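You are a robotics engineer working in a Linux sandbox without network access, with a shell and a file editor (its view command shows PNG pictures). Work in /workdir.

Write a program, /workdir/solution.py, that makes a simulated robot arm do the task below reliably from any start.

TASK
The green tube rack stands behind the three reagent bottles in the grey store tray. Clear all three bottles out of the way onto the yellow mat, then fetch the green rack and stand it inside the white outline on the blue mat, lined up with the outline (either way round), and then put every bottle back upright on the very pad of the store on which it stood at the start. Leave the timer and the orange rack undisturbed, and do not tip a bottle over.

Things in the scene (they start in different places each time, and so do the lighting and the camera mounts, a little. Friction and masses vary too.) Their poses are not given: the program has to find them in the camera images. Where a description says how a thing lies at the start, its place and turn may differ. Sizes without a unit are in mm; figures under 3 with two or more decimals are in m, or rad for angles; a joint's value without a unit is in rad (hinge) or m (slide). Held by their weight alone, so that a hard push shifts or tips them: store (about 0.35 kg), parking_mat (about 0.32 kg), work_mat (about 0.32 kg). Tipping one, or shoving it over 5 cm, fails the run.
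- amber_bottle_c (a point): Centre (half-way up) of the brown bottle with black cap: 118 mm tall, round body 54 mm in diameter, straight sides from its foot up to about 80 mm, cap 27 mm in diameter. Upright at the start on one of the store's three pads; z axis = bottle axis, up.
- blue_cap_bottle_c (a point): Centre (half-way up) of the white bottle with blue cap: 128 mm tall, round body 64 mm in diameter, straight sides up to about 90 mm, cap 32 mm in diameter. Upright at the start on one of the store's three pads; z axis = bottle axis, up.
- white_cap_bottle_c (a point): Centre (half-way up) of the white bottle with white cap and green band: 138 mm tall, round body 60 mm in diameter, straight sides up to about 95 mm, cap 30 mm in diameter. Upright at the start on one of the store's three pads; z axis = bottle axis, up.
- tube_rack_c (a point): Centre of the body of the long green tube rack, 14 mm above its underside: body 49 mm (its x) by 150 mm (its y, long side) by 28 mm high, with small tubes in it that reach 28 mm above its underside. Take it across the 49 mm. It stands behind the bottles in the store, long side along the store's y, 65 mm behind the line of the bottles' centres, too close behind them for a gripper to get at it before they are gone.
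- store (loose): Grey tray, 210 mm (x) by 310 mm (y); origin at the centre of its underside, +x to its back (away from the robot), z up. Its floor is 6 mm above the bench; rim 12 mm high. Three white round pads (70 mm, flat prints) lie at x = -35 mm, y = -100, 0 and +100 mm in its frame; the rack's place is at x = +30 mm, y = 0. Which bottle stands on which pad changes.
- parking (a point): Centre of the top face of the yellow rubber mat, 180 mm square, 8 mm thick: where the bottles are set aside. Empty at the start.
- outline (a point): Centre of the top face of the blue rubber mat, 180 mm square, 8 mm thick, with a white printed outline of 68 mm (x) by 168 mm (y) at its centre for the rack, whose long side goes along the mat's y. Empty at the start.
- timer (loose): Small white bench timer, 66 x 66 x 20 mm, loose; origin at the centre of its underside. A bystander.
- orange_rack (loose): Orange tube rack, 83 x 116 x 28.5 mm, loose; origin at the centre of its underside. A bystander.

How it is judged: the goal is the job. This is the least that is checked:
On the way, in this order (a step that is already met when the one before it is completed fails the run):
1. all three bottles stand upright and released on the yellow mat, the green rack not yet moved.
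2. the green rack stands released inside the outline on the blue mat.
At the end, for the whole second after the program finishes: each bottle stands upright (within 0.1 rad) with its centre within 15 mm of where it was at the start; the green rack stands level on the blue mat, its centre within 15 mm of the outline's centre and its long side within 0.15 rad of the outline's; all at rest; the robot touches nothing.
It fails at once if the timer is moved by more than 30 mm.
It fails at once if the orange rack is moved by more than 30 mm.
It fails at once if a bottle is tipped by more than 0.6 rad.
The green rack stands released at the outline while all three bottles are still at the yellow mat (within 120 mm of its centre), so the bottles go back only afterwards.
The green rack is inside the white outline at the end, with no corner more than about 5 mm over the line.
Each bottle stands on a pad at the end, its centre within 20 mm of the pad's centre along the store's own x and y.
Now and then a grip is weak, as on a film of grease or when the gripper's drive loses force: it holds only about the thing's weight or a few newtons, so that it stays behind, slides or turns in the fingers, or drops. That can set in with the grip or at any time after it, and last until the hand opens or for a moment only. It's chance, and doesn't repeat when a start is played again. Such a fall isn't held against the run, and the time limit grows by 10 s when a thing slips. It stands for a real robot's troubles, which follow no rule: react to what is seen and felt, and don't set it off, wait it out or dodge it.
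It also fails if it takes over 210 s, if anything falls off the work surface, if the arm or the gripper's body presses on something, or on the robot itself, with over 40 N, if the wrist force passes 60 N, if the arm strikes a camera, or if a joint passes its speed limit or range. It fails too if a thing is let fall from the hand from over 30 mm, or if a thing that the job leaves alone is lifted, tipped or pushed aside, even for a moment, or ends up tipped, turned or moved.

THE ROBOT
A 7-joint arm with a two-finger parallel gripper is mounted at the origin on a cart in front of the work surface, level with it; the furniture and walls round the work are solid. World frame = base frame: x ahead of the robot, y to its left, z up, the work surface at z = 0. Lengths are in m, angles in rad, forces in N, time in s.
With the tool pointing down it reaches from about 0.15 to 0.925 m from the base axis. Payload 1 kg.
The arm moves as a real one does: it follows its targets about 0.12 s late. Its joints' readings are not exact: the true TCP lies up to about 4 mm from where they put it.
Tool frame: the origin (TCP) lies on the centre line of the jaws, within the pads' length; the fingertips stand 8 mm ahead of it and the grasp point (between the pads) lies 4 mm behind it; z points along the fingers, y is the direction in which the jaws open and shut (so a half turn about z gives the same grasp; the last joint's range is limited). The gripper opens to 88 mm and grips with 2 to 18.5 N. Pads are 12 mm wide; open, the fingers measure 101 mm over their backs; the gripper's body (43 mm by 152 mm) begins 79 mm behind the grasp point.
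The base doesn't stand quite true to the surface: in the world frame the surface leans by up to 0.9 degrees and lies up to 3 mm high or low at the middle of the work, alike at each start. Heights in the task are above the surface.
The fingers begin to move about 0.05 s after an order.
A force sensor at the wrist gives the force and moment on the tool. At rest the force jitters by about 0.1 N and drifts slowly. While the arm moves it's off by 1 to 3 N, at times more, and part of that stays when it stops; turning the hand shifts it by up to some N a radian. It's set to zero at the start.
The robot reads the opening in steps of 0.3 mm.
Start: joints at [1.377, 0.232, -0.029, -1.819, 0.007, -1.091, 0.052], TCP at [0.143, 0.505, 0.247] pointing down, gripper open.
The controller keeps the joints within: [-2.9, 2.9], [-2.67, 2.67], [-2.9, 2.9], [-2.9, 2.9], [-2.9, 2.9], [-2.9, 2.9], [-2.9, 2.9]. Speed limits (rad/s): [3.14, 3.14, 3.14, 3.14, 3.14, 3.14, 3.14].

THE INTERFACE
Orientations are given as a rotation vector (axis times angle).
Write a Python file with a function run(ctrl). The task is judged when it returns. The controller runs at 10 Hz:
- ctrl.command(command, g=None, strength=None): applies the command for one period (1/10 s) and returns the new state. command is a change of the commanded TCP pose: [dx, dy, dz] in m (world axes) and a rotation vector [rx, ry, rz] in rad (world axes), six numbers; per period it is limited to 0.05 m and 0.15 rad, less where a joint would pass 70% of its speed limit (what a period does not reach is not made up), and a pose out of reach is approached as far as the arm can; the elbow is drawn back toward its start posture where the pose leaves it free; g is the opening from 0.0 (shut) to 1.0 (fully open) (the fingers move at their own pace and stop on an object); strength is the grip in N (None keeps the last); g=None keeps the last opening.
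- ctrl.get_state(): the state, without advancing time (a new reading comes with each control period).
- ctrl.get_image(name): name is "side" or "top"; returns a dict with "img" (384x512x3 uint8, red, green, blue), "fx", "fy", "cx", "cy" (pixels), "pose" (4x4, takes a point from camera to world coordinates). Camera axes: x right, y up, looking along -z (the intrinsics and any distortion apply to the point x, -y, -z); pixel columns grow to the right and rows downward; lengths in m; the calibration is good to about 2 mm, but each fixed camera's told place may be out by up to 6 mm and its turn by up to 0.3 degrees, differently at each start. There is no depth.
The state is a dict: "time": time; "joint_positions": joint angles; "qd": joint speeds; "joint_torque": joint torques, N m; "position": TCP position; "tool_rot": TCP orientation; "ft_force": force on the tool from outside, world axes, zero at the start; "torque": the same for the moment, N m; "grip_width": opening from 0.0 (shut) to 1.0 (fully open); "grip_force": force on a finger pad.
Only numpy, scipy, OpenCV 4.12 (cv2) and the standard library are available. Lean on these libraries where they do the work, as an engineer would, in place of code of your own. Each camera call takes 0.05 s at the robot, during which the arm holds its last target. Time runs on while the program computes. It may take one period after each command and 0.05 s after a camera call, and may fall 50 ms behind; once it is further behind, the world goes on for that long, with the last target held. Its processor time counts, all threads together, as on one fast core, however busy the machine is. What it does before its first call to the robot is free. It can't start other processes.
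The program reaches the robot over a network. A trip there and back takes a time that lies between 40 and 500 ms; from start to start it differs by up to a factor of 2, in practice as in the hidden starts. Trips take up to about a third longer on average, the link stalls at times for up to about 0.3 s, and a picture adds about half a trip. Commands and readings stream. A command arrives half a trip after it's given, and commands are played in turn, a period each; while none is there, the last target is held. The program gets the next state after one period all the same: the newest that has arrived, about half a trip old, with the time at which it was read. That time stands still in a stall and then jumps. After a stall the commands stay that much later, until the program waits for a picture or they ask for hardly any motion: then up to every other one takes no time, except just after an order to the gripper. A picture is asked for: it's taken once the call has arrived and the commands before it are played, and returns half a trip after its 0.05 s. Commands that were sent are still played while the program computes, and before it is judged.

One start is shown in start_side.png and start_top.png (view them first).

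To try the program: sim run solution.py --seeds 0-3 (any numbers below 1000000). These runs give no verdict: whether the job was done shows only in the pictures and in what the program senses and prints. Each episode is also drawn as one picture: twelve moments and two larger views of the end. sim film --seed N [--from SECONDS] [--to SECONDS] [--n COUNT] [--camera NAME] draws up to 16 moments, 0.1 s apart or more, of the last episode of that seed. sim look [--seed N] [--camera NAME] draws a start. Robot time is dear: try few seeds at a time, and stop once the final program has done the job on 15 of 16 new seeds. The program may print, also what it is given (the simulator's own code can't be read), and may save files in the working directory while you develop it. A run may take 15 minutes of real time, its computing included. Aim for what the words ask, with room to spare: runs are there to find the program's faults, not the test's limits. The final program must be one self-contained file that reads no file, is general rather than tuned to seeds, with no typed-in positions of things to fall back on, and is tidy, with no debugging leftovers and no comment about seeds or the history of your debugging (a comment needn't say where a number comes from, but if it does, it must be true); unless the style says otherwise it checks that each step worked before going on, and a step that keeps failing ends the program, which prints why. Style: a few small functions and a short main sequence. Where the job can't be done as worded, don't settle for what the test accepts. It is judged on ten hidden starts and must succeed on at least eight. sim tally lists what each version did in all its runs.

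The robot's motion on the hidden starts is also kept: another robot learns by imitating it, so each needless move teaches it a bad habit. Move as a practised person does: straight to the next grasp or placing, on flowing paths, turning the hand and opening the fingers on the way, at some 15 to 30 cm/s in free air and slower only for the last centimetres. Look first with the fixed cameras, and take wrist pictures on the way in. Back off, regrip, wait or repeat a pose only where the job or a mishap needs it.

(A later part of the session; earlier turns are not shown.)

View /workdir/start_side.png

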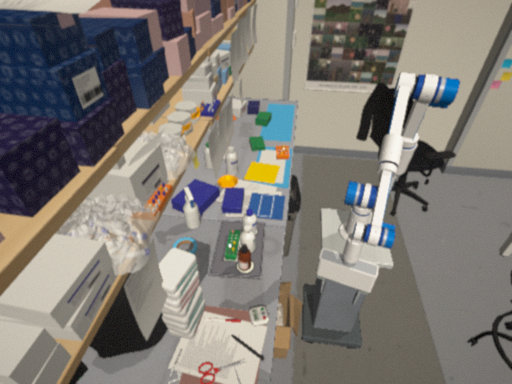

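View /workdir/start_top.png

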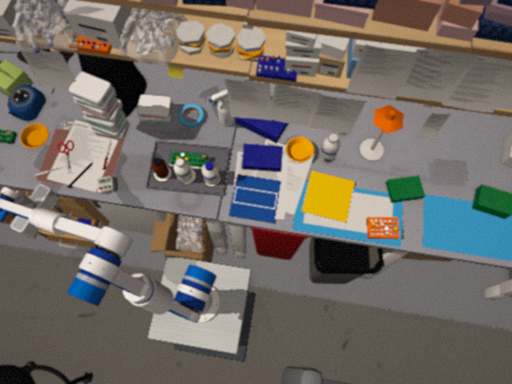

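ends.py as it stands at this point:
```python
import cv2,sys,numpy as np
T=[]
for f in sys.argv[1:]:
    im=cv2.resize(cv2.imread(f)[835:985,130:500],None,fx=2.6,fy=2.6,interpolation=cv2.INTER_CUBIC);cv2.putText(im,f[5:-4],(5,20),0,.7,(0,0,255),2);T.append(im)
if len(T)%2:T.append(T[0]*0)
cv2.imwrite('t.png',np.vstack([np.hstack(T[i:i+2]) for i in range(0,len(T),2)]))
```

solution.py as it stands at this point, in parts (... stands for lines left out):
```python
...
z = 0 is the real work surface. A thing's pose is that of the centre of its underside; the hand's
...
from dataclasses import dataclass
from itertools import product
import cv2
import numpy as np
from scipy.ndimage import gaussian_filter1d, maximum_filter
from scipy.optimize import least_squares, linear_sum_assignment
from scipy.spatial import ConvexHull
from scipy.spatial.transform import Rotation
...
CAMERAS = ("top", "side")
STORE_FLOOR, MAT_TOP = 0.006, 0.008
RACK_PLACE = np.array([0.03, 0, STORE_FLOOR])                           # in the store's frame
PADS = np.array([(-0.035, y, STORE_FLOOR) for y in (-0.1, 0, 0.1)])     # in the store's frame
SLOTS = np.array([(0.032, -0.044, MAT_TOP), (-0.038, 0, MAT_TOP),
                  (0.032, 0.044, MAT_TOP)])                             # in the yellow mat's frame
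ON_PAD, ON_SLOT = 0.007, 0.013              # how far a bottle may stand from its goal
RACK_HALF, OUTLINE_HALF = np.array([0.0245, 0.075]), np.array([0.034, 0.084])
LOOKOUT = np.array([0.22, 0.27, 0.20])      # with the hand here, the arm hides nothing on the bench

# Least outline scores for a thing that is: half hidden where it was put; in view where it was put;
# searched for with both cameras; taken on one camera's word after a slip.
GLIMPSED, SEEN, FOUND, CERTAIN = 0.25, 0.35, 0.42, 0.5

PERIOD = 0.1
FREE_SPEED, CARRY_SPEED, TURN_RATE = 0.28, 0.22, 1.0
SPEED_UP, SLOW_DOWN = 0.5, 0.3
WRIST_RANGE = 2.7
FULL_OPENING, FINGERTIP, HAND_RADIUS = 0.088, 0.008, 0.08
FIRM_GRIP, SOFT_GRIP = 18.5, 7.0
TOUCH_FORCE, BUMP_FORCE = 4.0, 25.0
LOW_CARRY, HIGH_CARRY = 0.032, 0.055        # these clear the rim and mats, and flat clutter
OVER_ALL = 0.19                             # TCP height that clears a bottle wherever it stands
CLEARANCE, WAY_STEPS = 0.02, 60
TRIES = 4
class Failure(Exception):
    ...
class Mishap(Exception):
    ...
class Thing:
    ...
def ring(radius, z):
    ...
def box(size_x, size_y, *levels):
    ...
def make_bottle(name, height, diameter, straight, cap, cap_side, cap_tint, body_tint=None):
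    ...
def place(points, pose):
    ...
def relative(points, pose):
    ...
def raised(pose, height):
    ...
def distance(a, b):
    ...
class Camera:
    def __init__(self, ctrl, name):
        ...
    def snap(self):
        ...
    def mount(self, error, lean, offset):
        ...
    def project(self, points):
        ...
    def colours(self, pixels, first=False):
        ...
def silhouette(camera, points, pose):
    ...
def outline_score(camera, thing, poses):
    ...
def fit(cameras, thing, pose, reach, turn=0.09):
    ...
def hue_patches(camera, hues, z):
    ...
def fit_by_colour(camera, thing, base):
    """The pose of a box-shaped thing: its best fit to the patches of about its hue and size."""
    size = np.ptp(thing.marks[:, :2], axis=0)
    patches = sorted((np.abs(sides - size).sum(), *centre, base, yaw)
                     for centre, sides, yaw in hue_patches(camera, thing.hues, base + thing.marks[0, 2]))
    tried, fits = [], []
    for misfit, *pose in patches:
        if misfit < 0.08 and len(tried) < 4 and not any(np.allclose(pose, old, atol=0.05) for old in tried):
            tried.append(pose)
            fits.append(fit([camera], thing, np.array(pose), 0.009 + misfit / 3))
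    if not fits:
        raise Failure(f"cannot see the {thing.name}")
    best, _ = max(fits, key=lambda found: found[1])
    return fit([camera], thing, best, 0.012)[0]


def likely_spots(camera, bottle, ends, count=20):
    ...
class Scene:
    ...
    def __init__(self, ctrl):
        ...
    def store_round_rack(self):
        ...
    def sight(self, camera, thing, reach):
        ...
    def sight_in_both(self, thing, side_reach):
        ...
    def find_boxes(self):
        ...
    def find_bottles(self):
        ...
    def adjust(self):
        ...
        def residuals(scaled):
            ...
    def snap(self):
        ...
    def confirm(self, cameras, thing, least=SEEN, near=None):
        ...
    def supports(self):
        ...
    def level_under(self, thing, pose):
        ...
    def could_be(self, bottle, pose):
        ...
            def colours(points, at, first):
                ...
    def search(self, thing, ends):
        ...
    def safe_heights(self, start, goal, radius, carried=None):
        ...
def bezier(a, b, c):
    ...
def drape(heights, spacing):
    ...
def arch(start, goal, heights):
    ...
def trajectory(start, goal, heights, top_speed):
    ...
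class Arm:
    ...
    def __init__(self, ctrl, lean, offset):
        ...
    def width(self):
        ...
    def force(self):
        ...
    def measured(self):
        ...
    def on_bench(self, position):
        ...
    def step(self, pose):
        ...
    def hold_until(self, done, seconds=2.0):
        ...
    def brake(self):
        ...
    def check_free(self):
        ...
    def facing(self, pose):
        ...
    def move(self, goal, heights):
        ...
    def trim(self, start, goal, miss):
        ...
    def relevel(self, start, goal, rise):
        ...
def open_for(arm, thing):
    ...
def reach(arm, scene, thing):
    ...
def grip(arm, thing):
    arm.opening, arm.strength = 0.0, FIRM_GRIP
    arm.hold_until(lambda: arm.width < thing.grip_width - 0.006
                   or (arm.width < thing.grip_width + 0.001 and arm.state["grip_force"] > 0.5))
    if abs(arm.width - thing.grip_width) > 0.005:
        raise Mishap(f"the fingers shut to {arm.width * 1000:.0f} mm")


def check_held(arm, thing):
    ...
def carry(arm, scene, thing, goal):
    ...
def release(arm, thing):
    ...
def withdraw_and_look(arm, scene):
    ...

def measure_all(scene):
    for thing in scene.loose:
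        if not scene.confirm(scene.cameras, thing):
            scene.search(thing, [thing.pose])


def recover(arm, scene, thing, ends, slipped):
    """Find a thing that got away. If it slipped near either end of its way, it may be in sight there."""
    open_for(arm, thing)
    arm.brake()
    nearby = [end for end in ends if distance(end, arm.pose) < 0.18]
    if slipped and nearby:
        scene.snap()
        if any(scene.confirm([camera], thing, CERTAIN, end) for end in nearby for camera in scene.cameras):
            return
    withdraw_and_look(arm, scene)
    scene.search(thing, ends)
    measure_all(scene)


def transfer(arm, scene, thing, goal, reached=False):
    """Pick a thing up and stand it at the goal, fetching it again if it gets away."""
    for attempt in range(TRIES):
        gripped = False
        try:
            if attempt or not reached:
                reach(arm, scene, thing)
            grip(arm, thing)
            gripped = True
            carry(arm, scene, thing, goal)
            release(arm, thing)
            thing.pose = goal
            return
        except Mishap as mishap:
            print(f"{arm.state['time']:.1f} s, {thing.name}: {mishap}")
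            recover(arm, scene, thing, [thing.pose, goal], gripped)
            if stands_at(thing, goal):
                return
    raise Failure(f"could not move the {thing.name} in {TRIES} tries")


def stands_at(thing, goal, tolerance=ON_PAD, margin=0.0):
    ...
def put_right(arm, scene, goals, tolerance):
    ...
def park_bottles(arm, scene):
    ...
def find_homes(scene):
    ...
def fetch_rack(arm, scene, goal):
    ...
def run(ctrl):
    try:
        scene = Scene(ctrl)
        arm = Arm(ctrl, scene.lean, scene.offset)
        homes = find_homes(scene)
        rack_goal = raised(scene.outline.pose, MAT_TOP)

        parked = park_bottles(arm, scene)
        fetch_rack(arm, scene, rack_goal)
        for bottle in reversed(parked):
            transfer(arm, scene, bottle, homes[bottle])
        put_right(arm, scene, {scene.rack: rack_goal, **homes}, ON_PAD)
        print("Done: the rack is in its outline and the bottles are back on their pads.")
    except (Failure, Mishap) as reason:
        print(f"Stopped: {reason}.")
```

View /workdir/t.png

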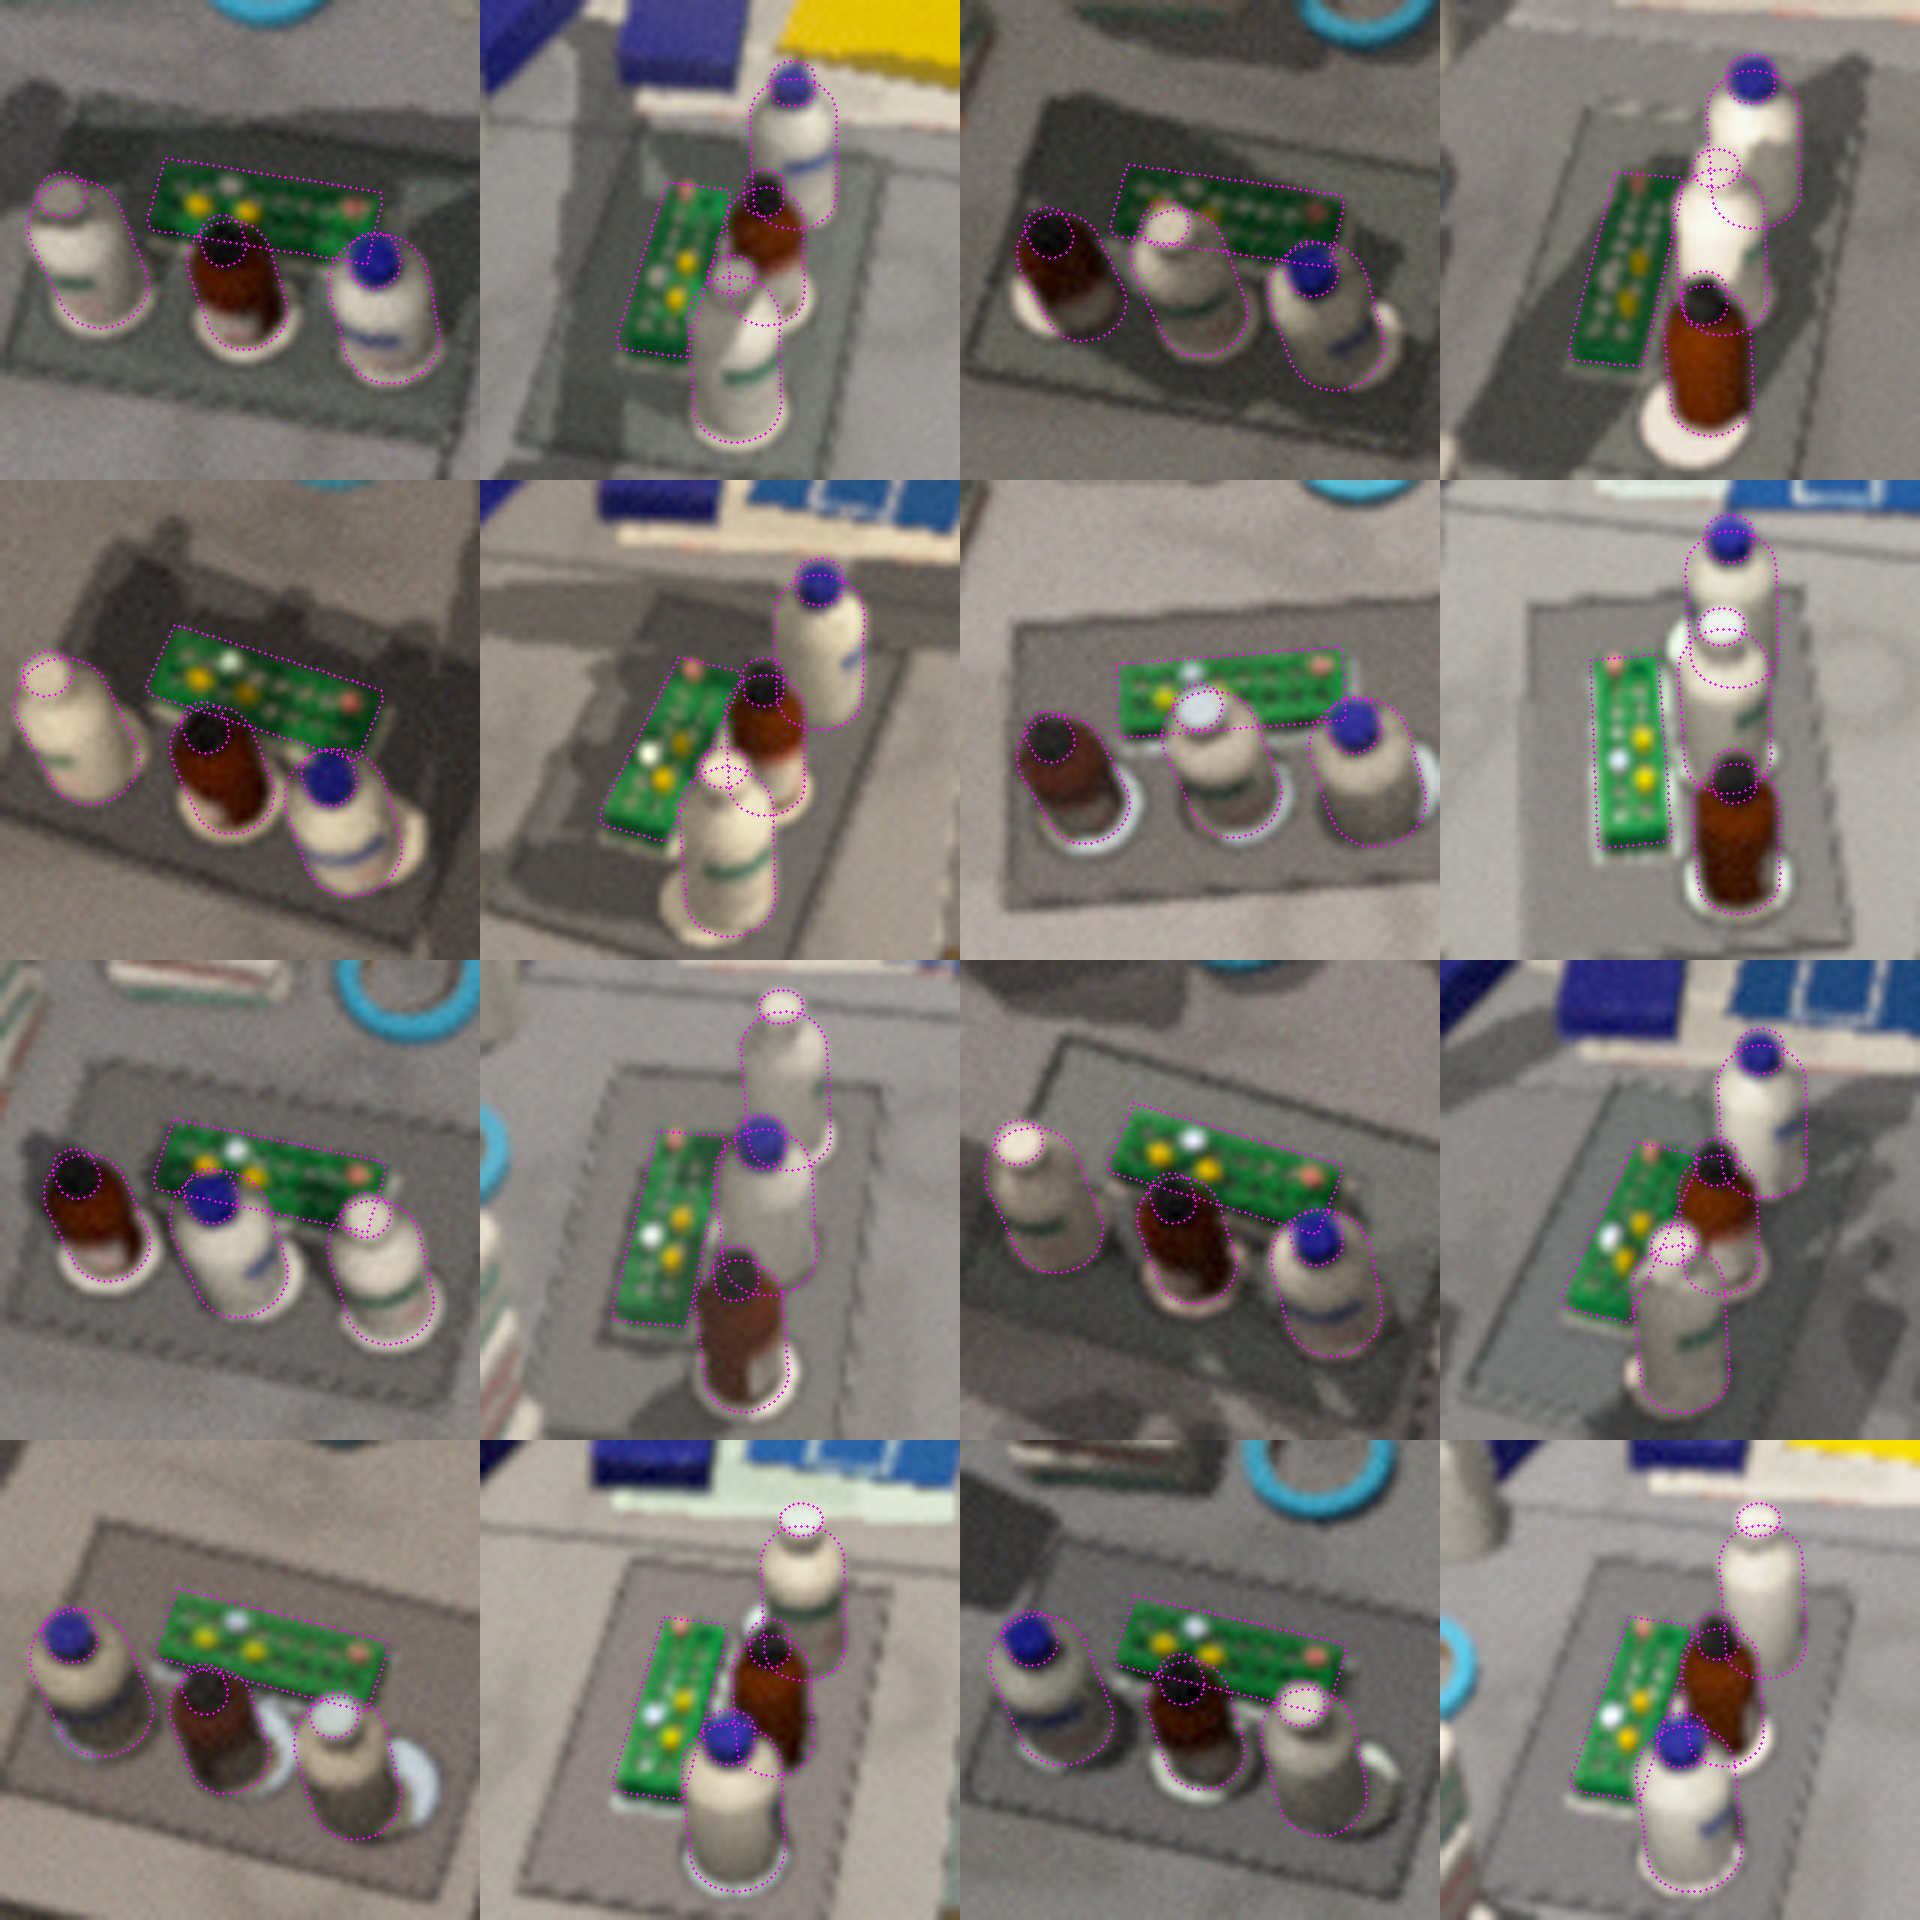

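```bash
cd /workdir; python3 - <<'E'
s=open('solution.py').read()
def rep(a,b):
    global s
    assert s.count(a)==1,a
    s=s.replace(a,b)
rep('''            fits.append(fit([camera], thing, np.array(pose), 0.009 + misfit / 3))
''','''            found, score = fit([camera], thing, np.array(pose), 0.009 + misfit / 3)
            fits.append((found, score - 2 * misfit))
''')
rep('''    arm.hold_until(lambda: arm.width < thing.grip_width - 0.006
                   or (arm.width < thing.grip_width + 0.001 and arm.state["grip_force"] > 0.5))
''','''    settled = arm.hold_until(lambda: arm.width < thing.grip_width - 0.006 or (
        arm.width < thing.grip_width + 0.001 and arm.state["grip_force"] > FIRM_GRIP / 2))
''')
rep('''{arm.width * 1000:.0f} mm")
''','''{arm.width * 1000:.0f} mm")
    if not settled:
        raise Mishap("the grip is not firm")
''')
rep('''ends, slipped):
    """Find a thing that got away. If it slipped near either end of its way, it may be in sight there."""''','''ends, glance):
    """Find a thing that got away. Near either end of its way, a glance without moving may do."""''')
rep("if slipped and nearby","if glance and nearby")
rep("[thing.pose, goal], gripped)","[thing.pose, goal], glance=gripped or attempt == 0)")
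rep('''        print("Done: the rack is in its outline and the bottles are back on their pads.")
''','''        worst = max(distance(bottle.pose, start) for bottle, start in scene.starts.items())
        print(f"Done: the rack is {distance(scene.rack.pose, rack_goal) * 1000:.0f} mm from the outline's centre, "
              f"the bottles within {worst * 1000:.0f} mm of where they stood.")
''')
rep("# with the hand here, the arm hides nothing on the bench","# with the hand here, the arm hides neither store nor mats")
open('solution.py','w').write(s)
E
cat solution.py wrap.py > dev.py; sim run dev.py --seeds 110,111,106; python3 ends.py $(ls -t pics/film_* | head -3)
```

View /workdir/t.png

```text
seed 110: ran (58.94 s, 0.88 s of it while the program computed)
  peaks (forces smoothed over 0.04 s; joint_speed as a share of its limit): {'wrist_N': 14.17, 'joint_speed': 0.26}
  printed:
    lean [-19.8   1.5   0. ]
    b [-5.7, 2.0] 0.64 | w [-3.3, -0.3] 0.66 | a [-3.7, 3.7] 0.62 | g [-2.0, -0.3] 0.46 
    a [2.0, -2.7] 0.48 0.68 | b [0.3, -1.7] 0.58 0.57 | w [0.3, 1.3] 0.48 0.42 | g [0.3, 1.7] 0.63 0.6 
    Done: the rack is 2 mm from the outline's centre, the bottles within 6 mm of where they stood.
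    END from start [6.3, 0.9, 4.7] from pad [ -6.   5.  -1.   4.  -2. -13.] rack [-1.7, 1.3, 8.0, -1.7]
    [-2.4, -1.1, 0.1, -0.5, 0.3, 0.6, -0.3] [-12.2   0.9  -0. ] data/r_2103010.pkl j7 -2.31
    weak: []
seed 111: ran (65.58 s, 0.78 s of it while the program computed)
  peaks (forces smoothed over 0.04 s; joint_speed as a share of its limit): {'wrist_N': 13.12, 'joint_speed': 0.28}
  printed:
    lean [-10.8   0.4   0. ]
    b [-2.7, 3.3] 0.61 | a [-5.7, 5.7] 0.53 | w [-3.7, 4.7] 0.63 | g [2.0, -1.7] 0.49 
    a [4.0, -2.3] 0.63 0.51 | b [1.3, -2.3] 0.65 0.59 | w [2.7, 0.0] 0.56 0.57 | g [1.0, 1.7] 0.64 0.57 
    Done: the rack is 3 mm from the outline's centre, the bottles within 8 mm of where they stood.
    END from start [8.0, 5.8, 7.1] from pad [-8.  3.  1. -4. -6. -3.] rack [3.0, 0.0, 8.0, 1.1]
    [2.1, 0.1, 0.5, -0.5, -0.1, -0.2, -0.5] [-13.5  -0.    0. ] data/r_1805094.pkl j7 -2.46
    weak: []
seed 106: ran (58.89 s, 0.77 s of it while the program computed)
  peaks (forces smoothed over 0.04 s; joint_speed as a share of its limit): {'wrist_N': 15.84, 'joint_speed': 0.27}
  printed:
    lean [-13.1   3.1   0. ]
    b [-4.0, 1.3] 0.67 | a [-5.3, 3.7] 0.5 | w [-5.7, 2.0] 0.57 | 26.3 s, green rack: it slipped out of the fingers
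    g [-3.3, -1.0] 0.57 
    g [2.0, -0.3] 0.47 
    a [1.3, -1.3] 0.63 0.51 | b [-1.3, -1.3] 0.62 0.51 | w [2.7, -0.7] 0.6 0.59 | g [0.0, 1.3] 0.66 0.6 
    Done: the rack is 2 mm from the outline's centre, the bottles within 3 mm of where they stood.
    END from start [1.3, 2.3, 2.8] from pad [-4. -1. -0. -2.  2. -1.] rack [2.0, 1.0, 8.0, -0.4]
    [-0.4, -0.2, 0.9, -0.5, 0.4, 0.7, -0.3] [-11.3   2.5   0. ] data/r_2203951.pkl j7 -2.43
    weak: [26.1, 26.2]
seed 106 drawn, picture: /workdir/pics/film_70_106.png
seed 110 drawn, picture: /workdir/pics/film_70_110.png
seed 111 drawn, picture: /workdir/pics/film_70_111.png
3 run
```

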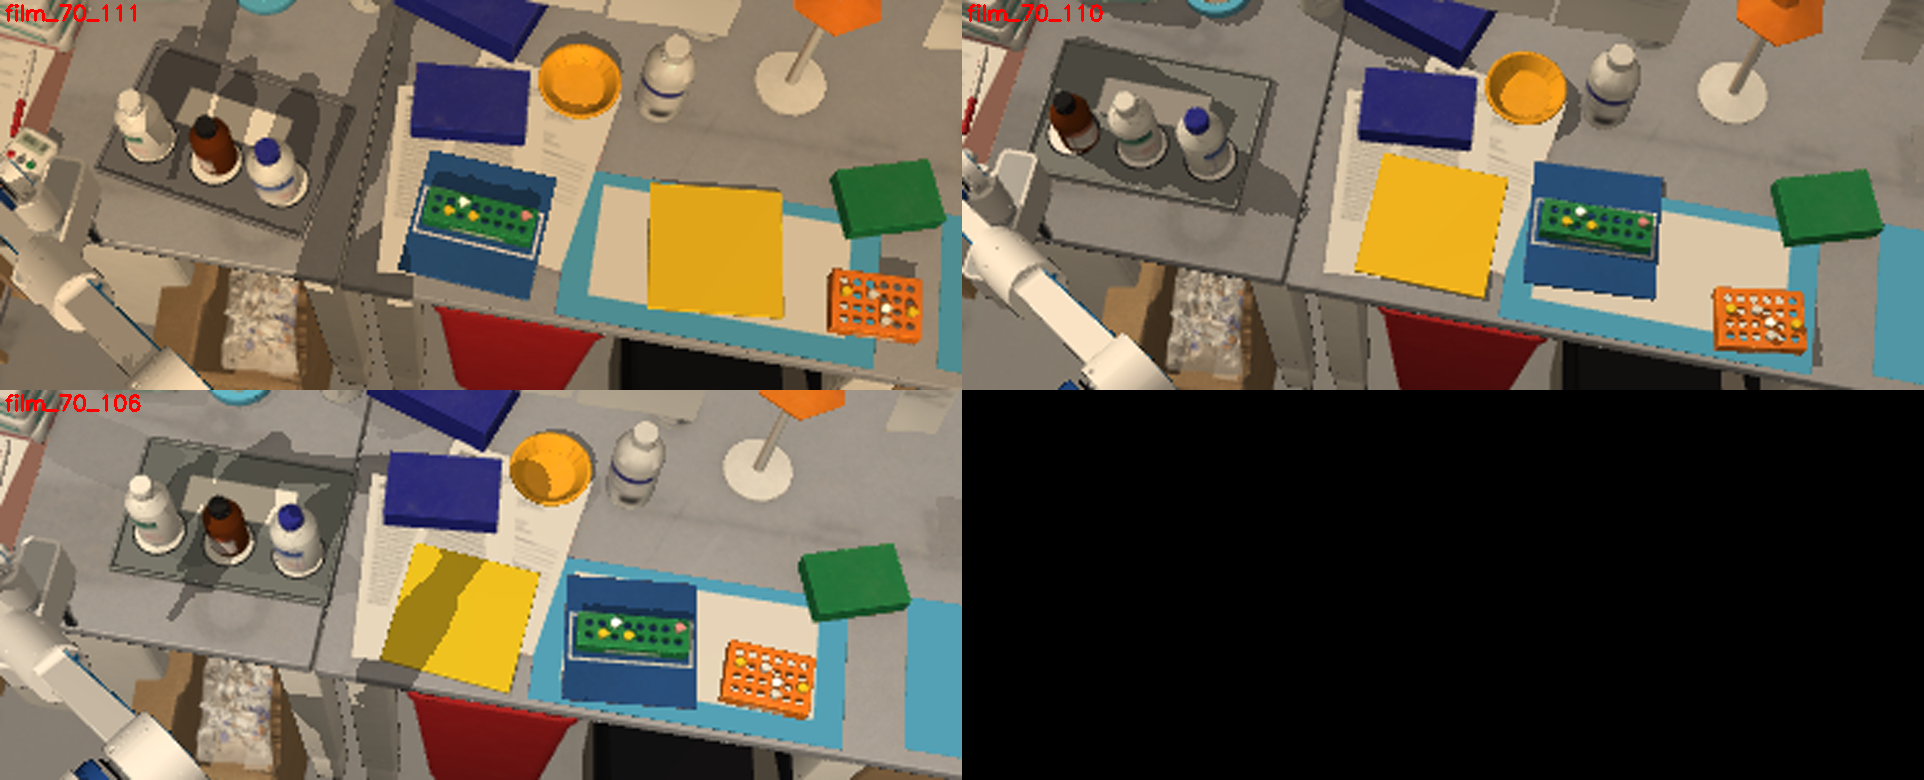

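```bash
cd /workdir; sim run solution.py --seeds 200-207 | grep -v -e printed -e drawn; python3 ends.py $(ls -t pics/film_* | head -8 | sort)
```

View /workdir/t.png

```text
seed 200: ran (52.32 s, 0.88 s of it while the program computed)
  peaks (forces smoothed over 0.04 s; joint_speed as a share of its limit): {'wrist_N': 13.56, 'joint_speed': 0.27}
    Done: the rack is 1 mm from the outline's centre, the bottles within 7 mm of where they stood.
seed 201: ran (64.51 s, 0.8 s of it while the program computed)
  peaks (forces smoothed over 0.04 s; joint_speed as a share of its limit): {'wrist_N': 12.88, 'joint_speed': 0.25}
    Done: the rack is 1 mm from the outline's centre, the bottles within 3 mm of where they stood.
seed 202: ran (66.47 s, 0.74 s of it while the program computed)
  peaks (forces smoothed over 0.04 s; joint_speed as a share of its limit): {'wrist_N': 13.38, 'joint_speed': 0.27}
    Done: the rack is 1 mm from the outline's centre, the bottles within 6 mm of where they stood.
seed 203: ran (57.78 s, 0.55 s of it while the program computed)
  peaks (forces smoothed over 0.04 s; joint_speed as a share of its limit): {'wrist_N': 12.89, 'joint_speed': 0.26}
    Done: the rack is 1 mm from the outline's centre, the bottles within 6 mm of where they stood.
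seed 204: ran (64.11 s, 0.78 s of it while the program computed)
  peaks (forces smoothed over 0.04 s; joint_speed as a share of its limit): {'wrist_N': 13.36, 'joint_speed': 0.26}
    Done: the rack is 1 mm from the outline's centre, the bottles within 7 mm of where they stood.
seed 205: ran (69.68 s, 0.72 s of it while the program computed)
  peaks (forces smoothed over 0.04 s; joint_speed as a share of its limit): {'wrist_N': 12.86, 'joint_speed': 0.25}
    Done: the rack is 3 mm from the outline's centre, the bottles within 4 mm of where they stood.
seed 206: ran (62.28 s, 0.6 s of it while the program computed)
  peaks (forces smoothed over 0.04 s; joint_speed as a share of its limit): {'wrist_N': 10.73, 'joint_speed': 0.25}
    Done: the rack is 1 mm from the outline's centre, the bottles within 7 mm of where they stood.
seed 207: ran (69.8 s, 0.67 s of it while the program computed)
  peaks (forces smoothed over 0.04 s; joint_speed as a share of its limit): {'wrist_N': 11.64, 'joint_speed': 0.24}
    Done: the rack is 4 mm from the outline's centre, the bottles within 4 mm of where they stood.
8 run
```

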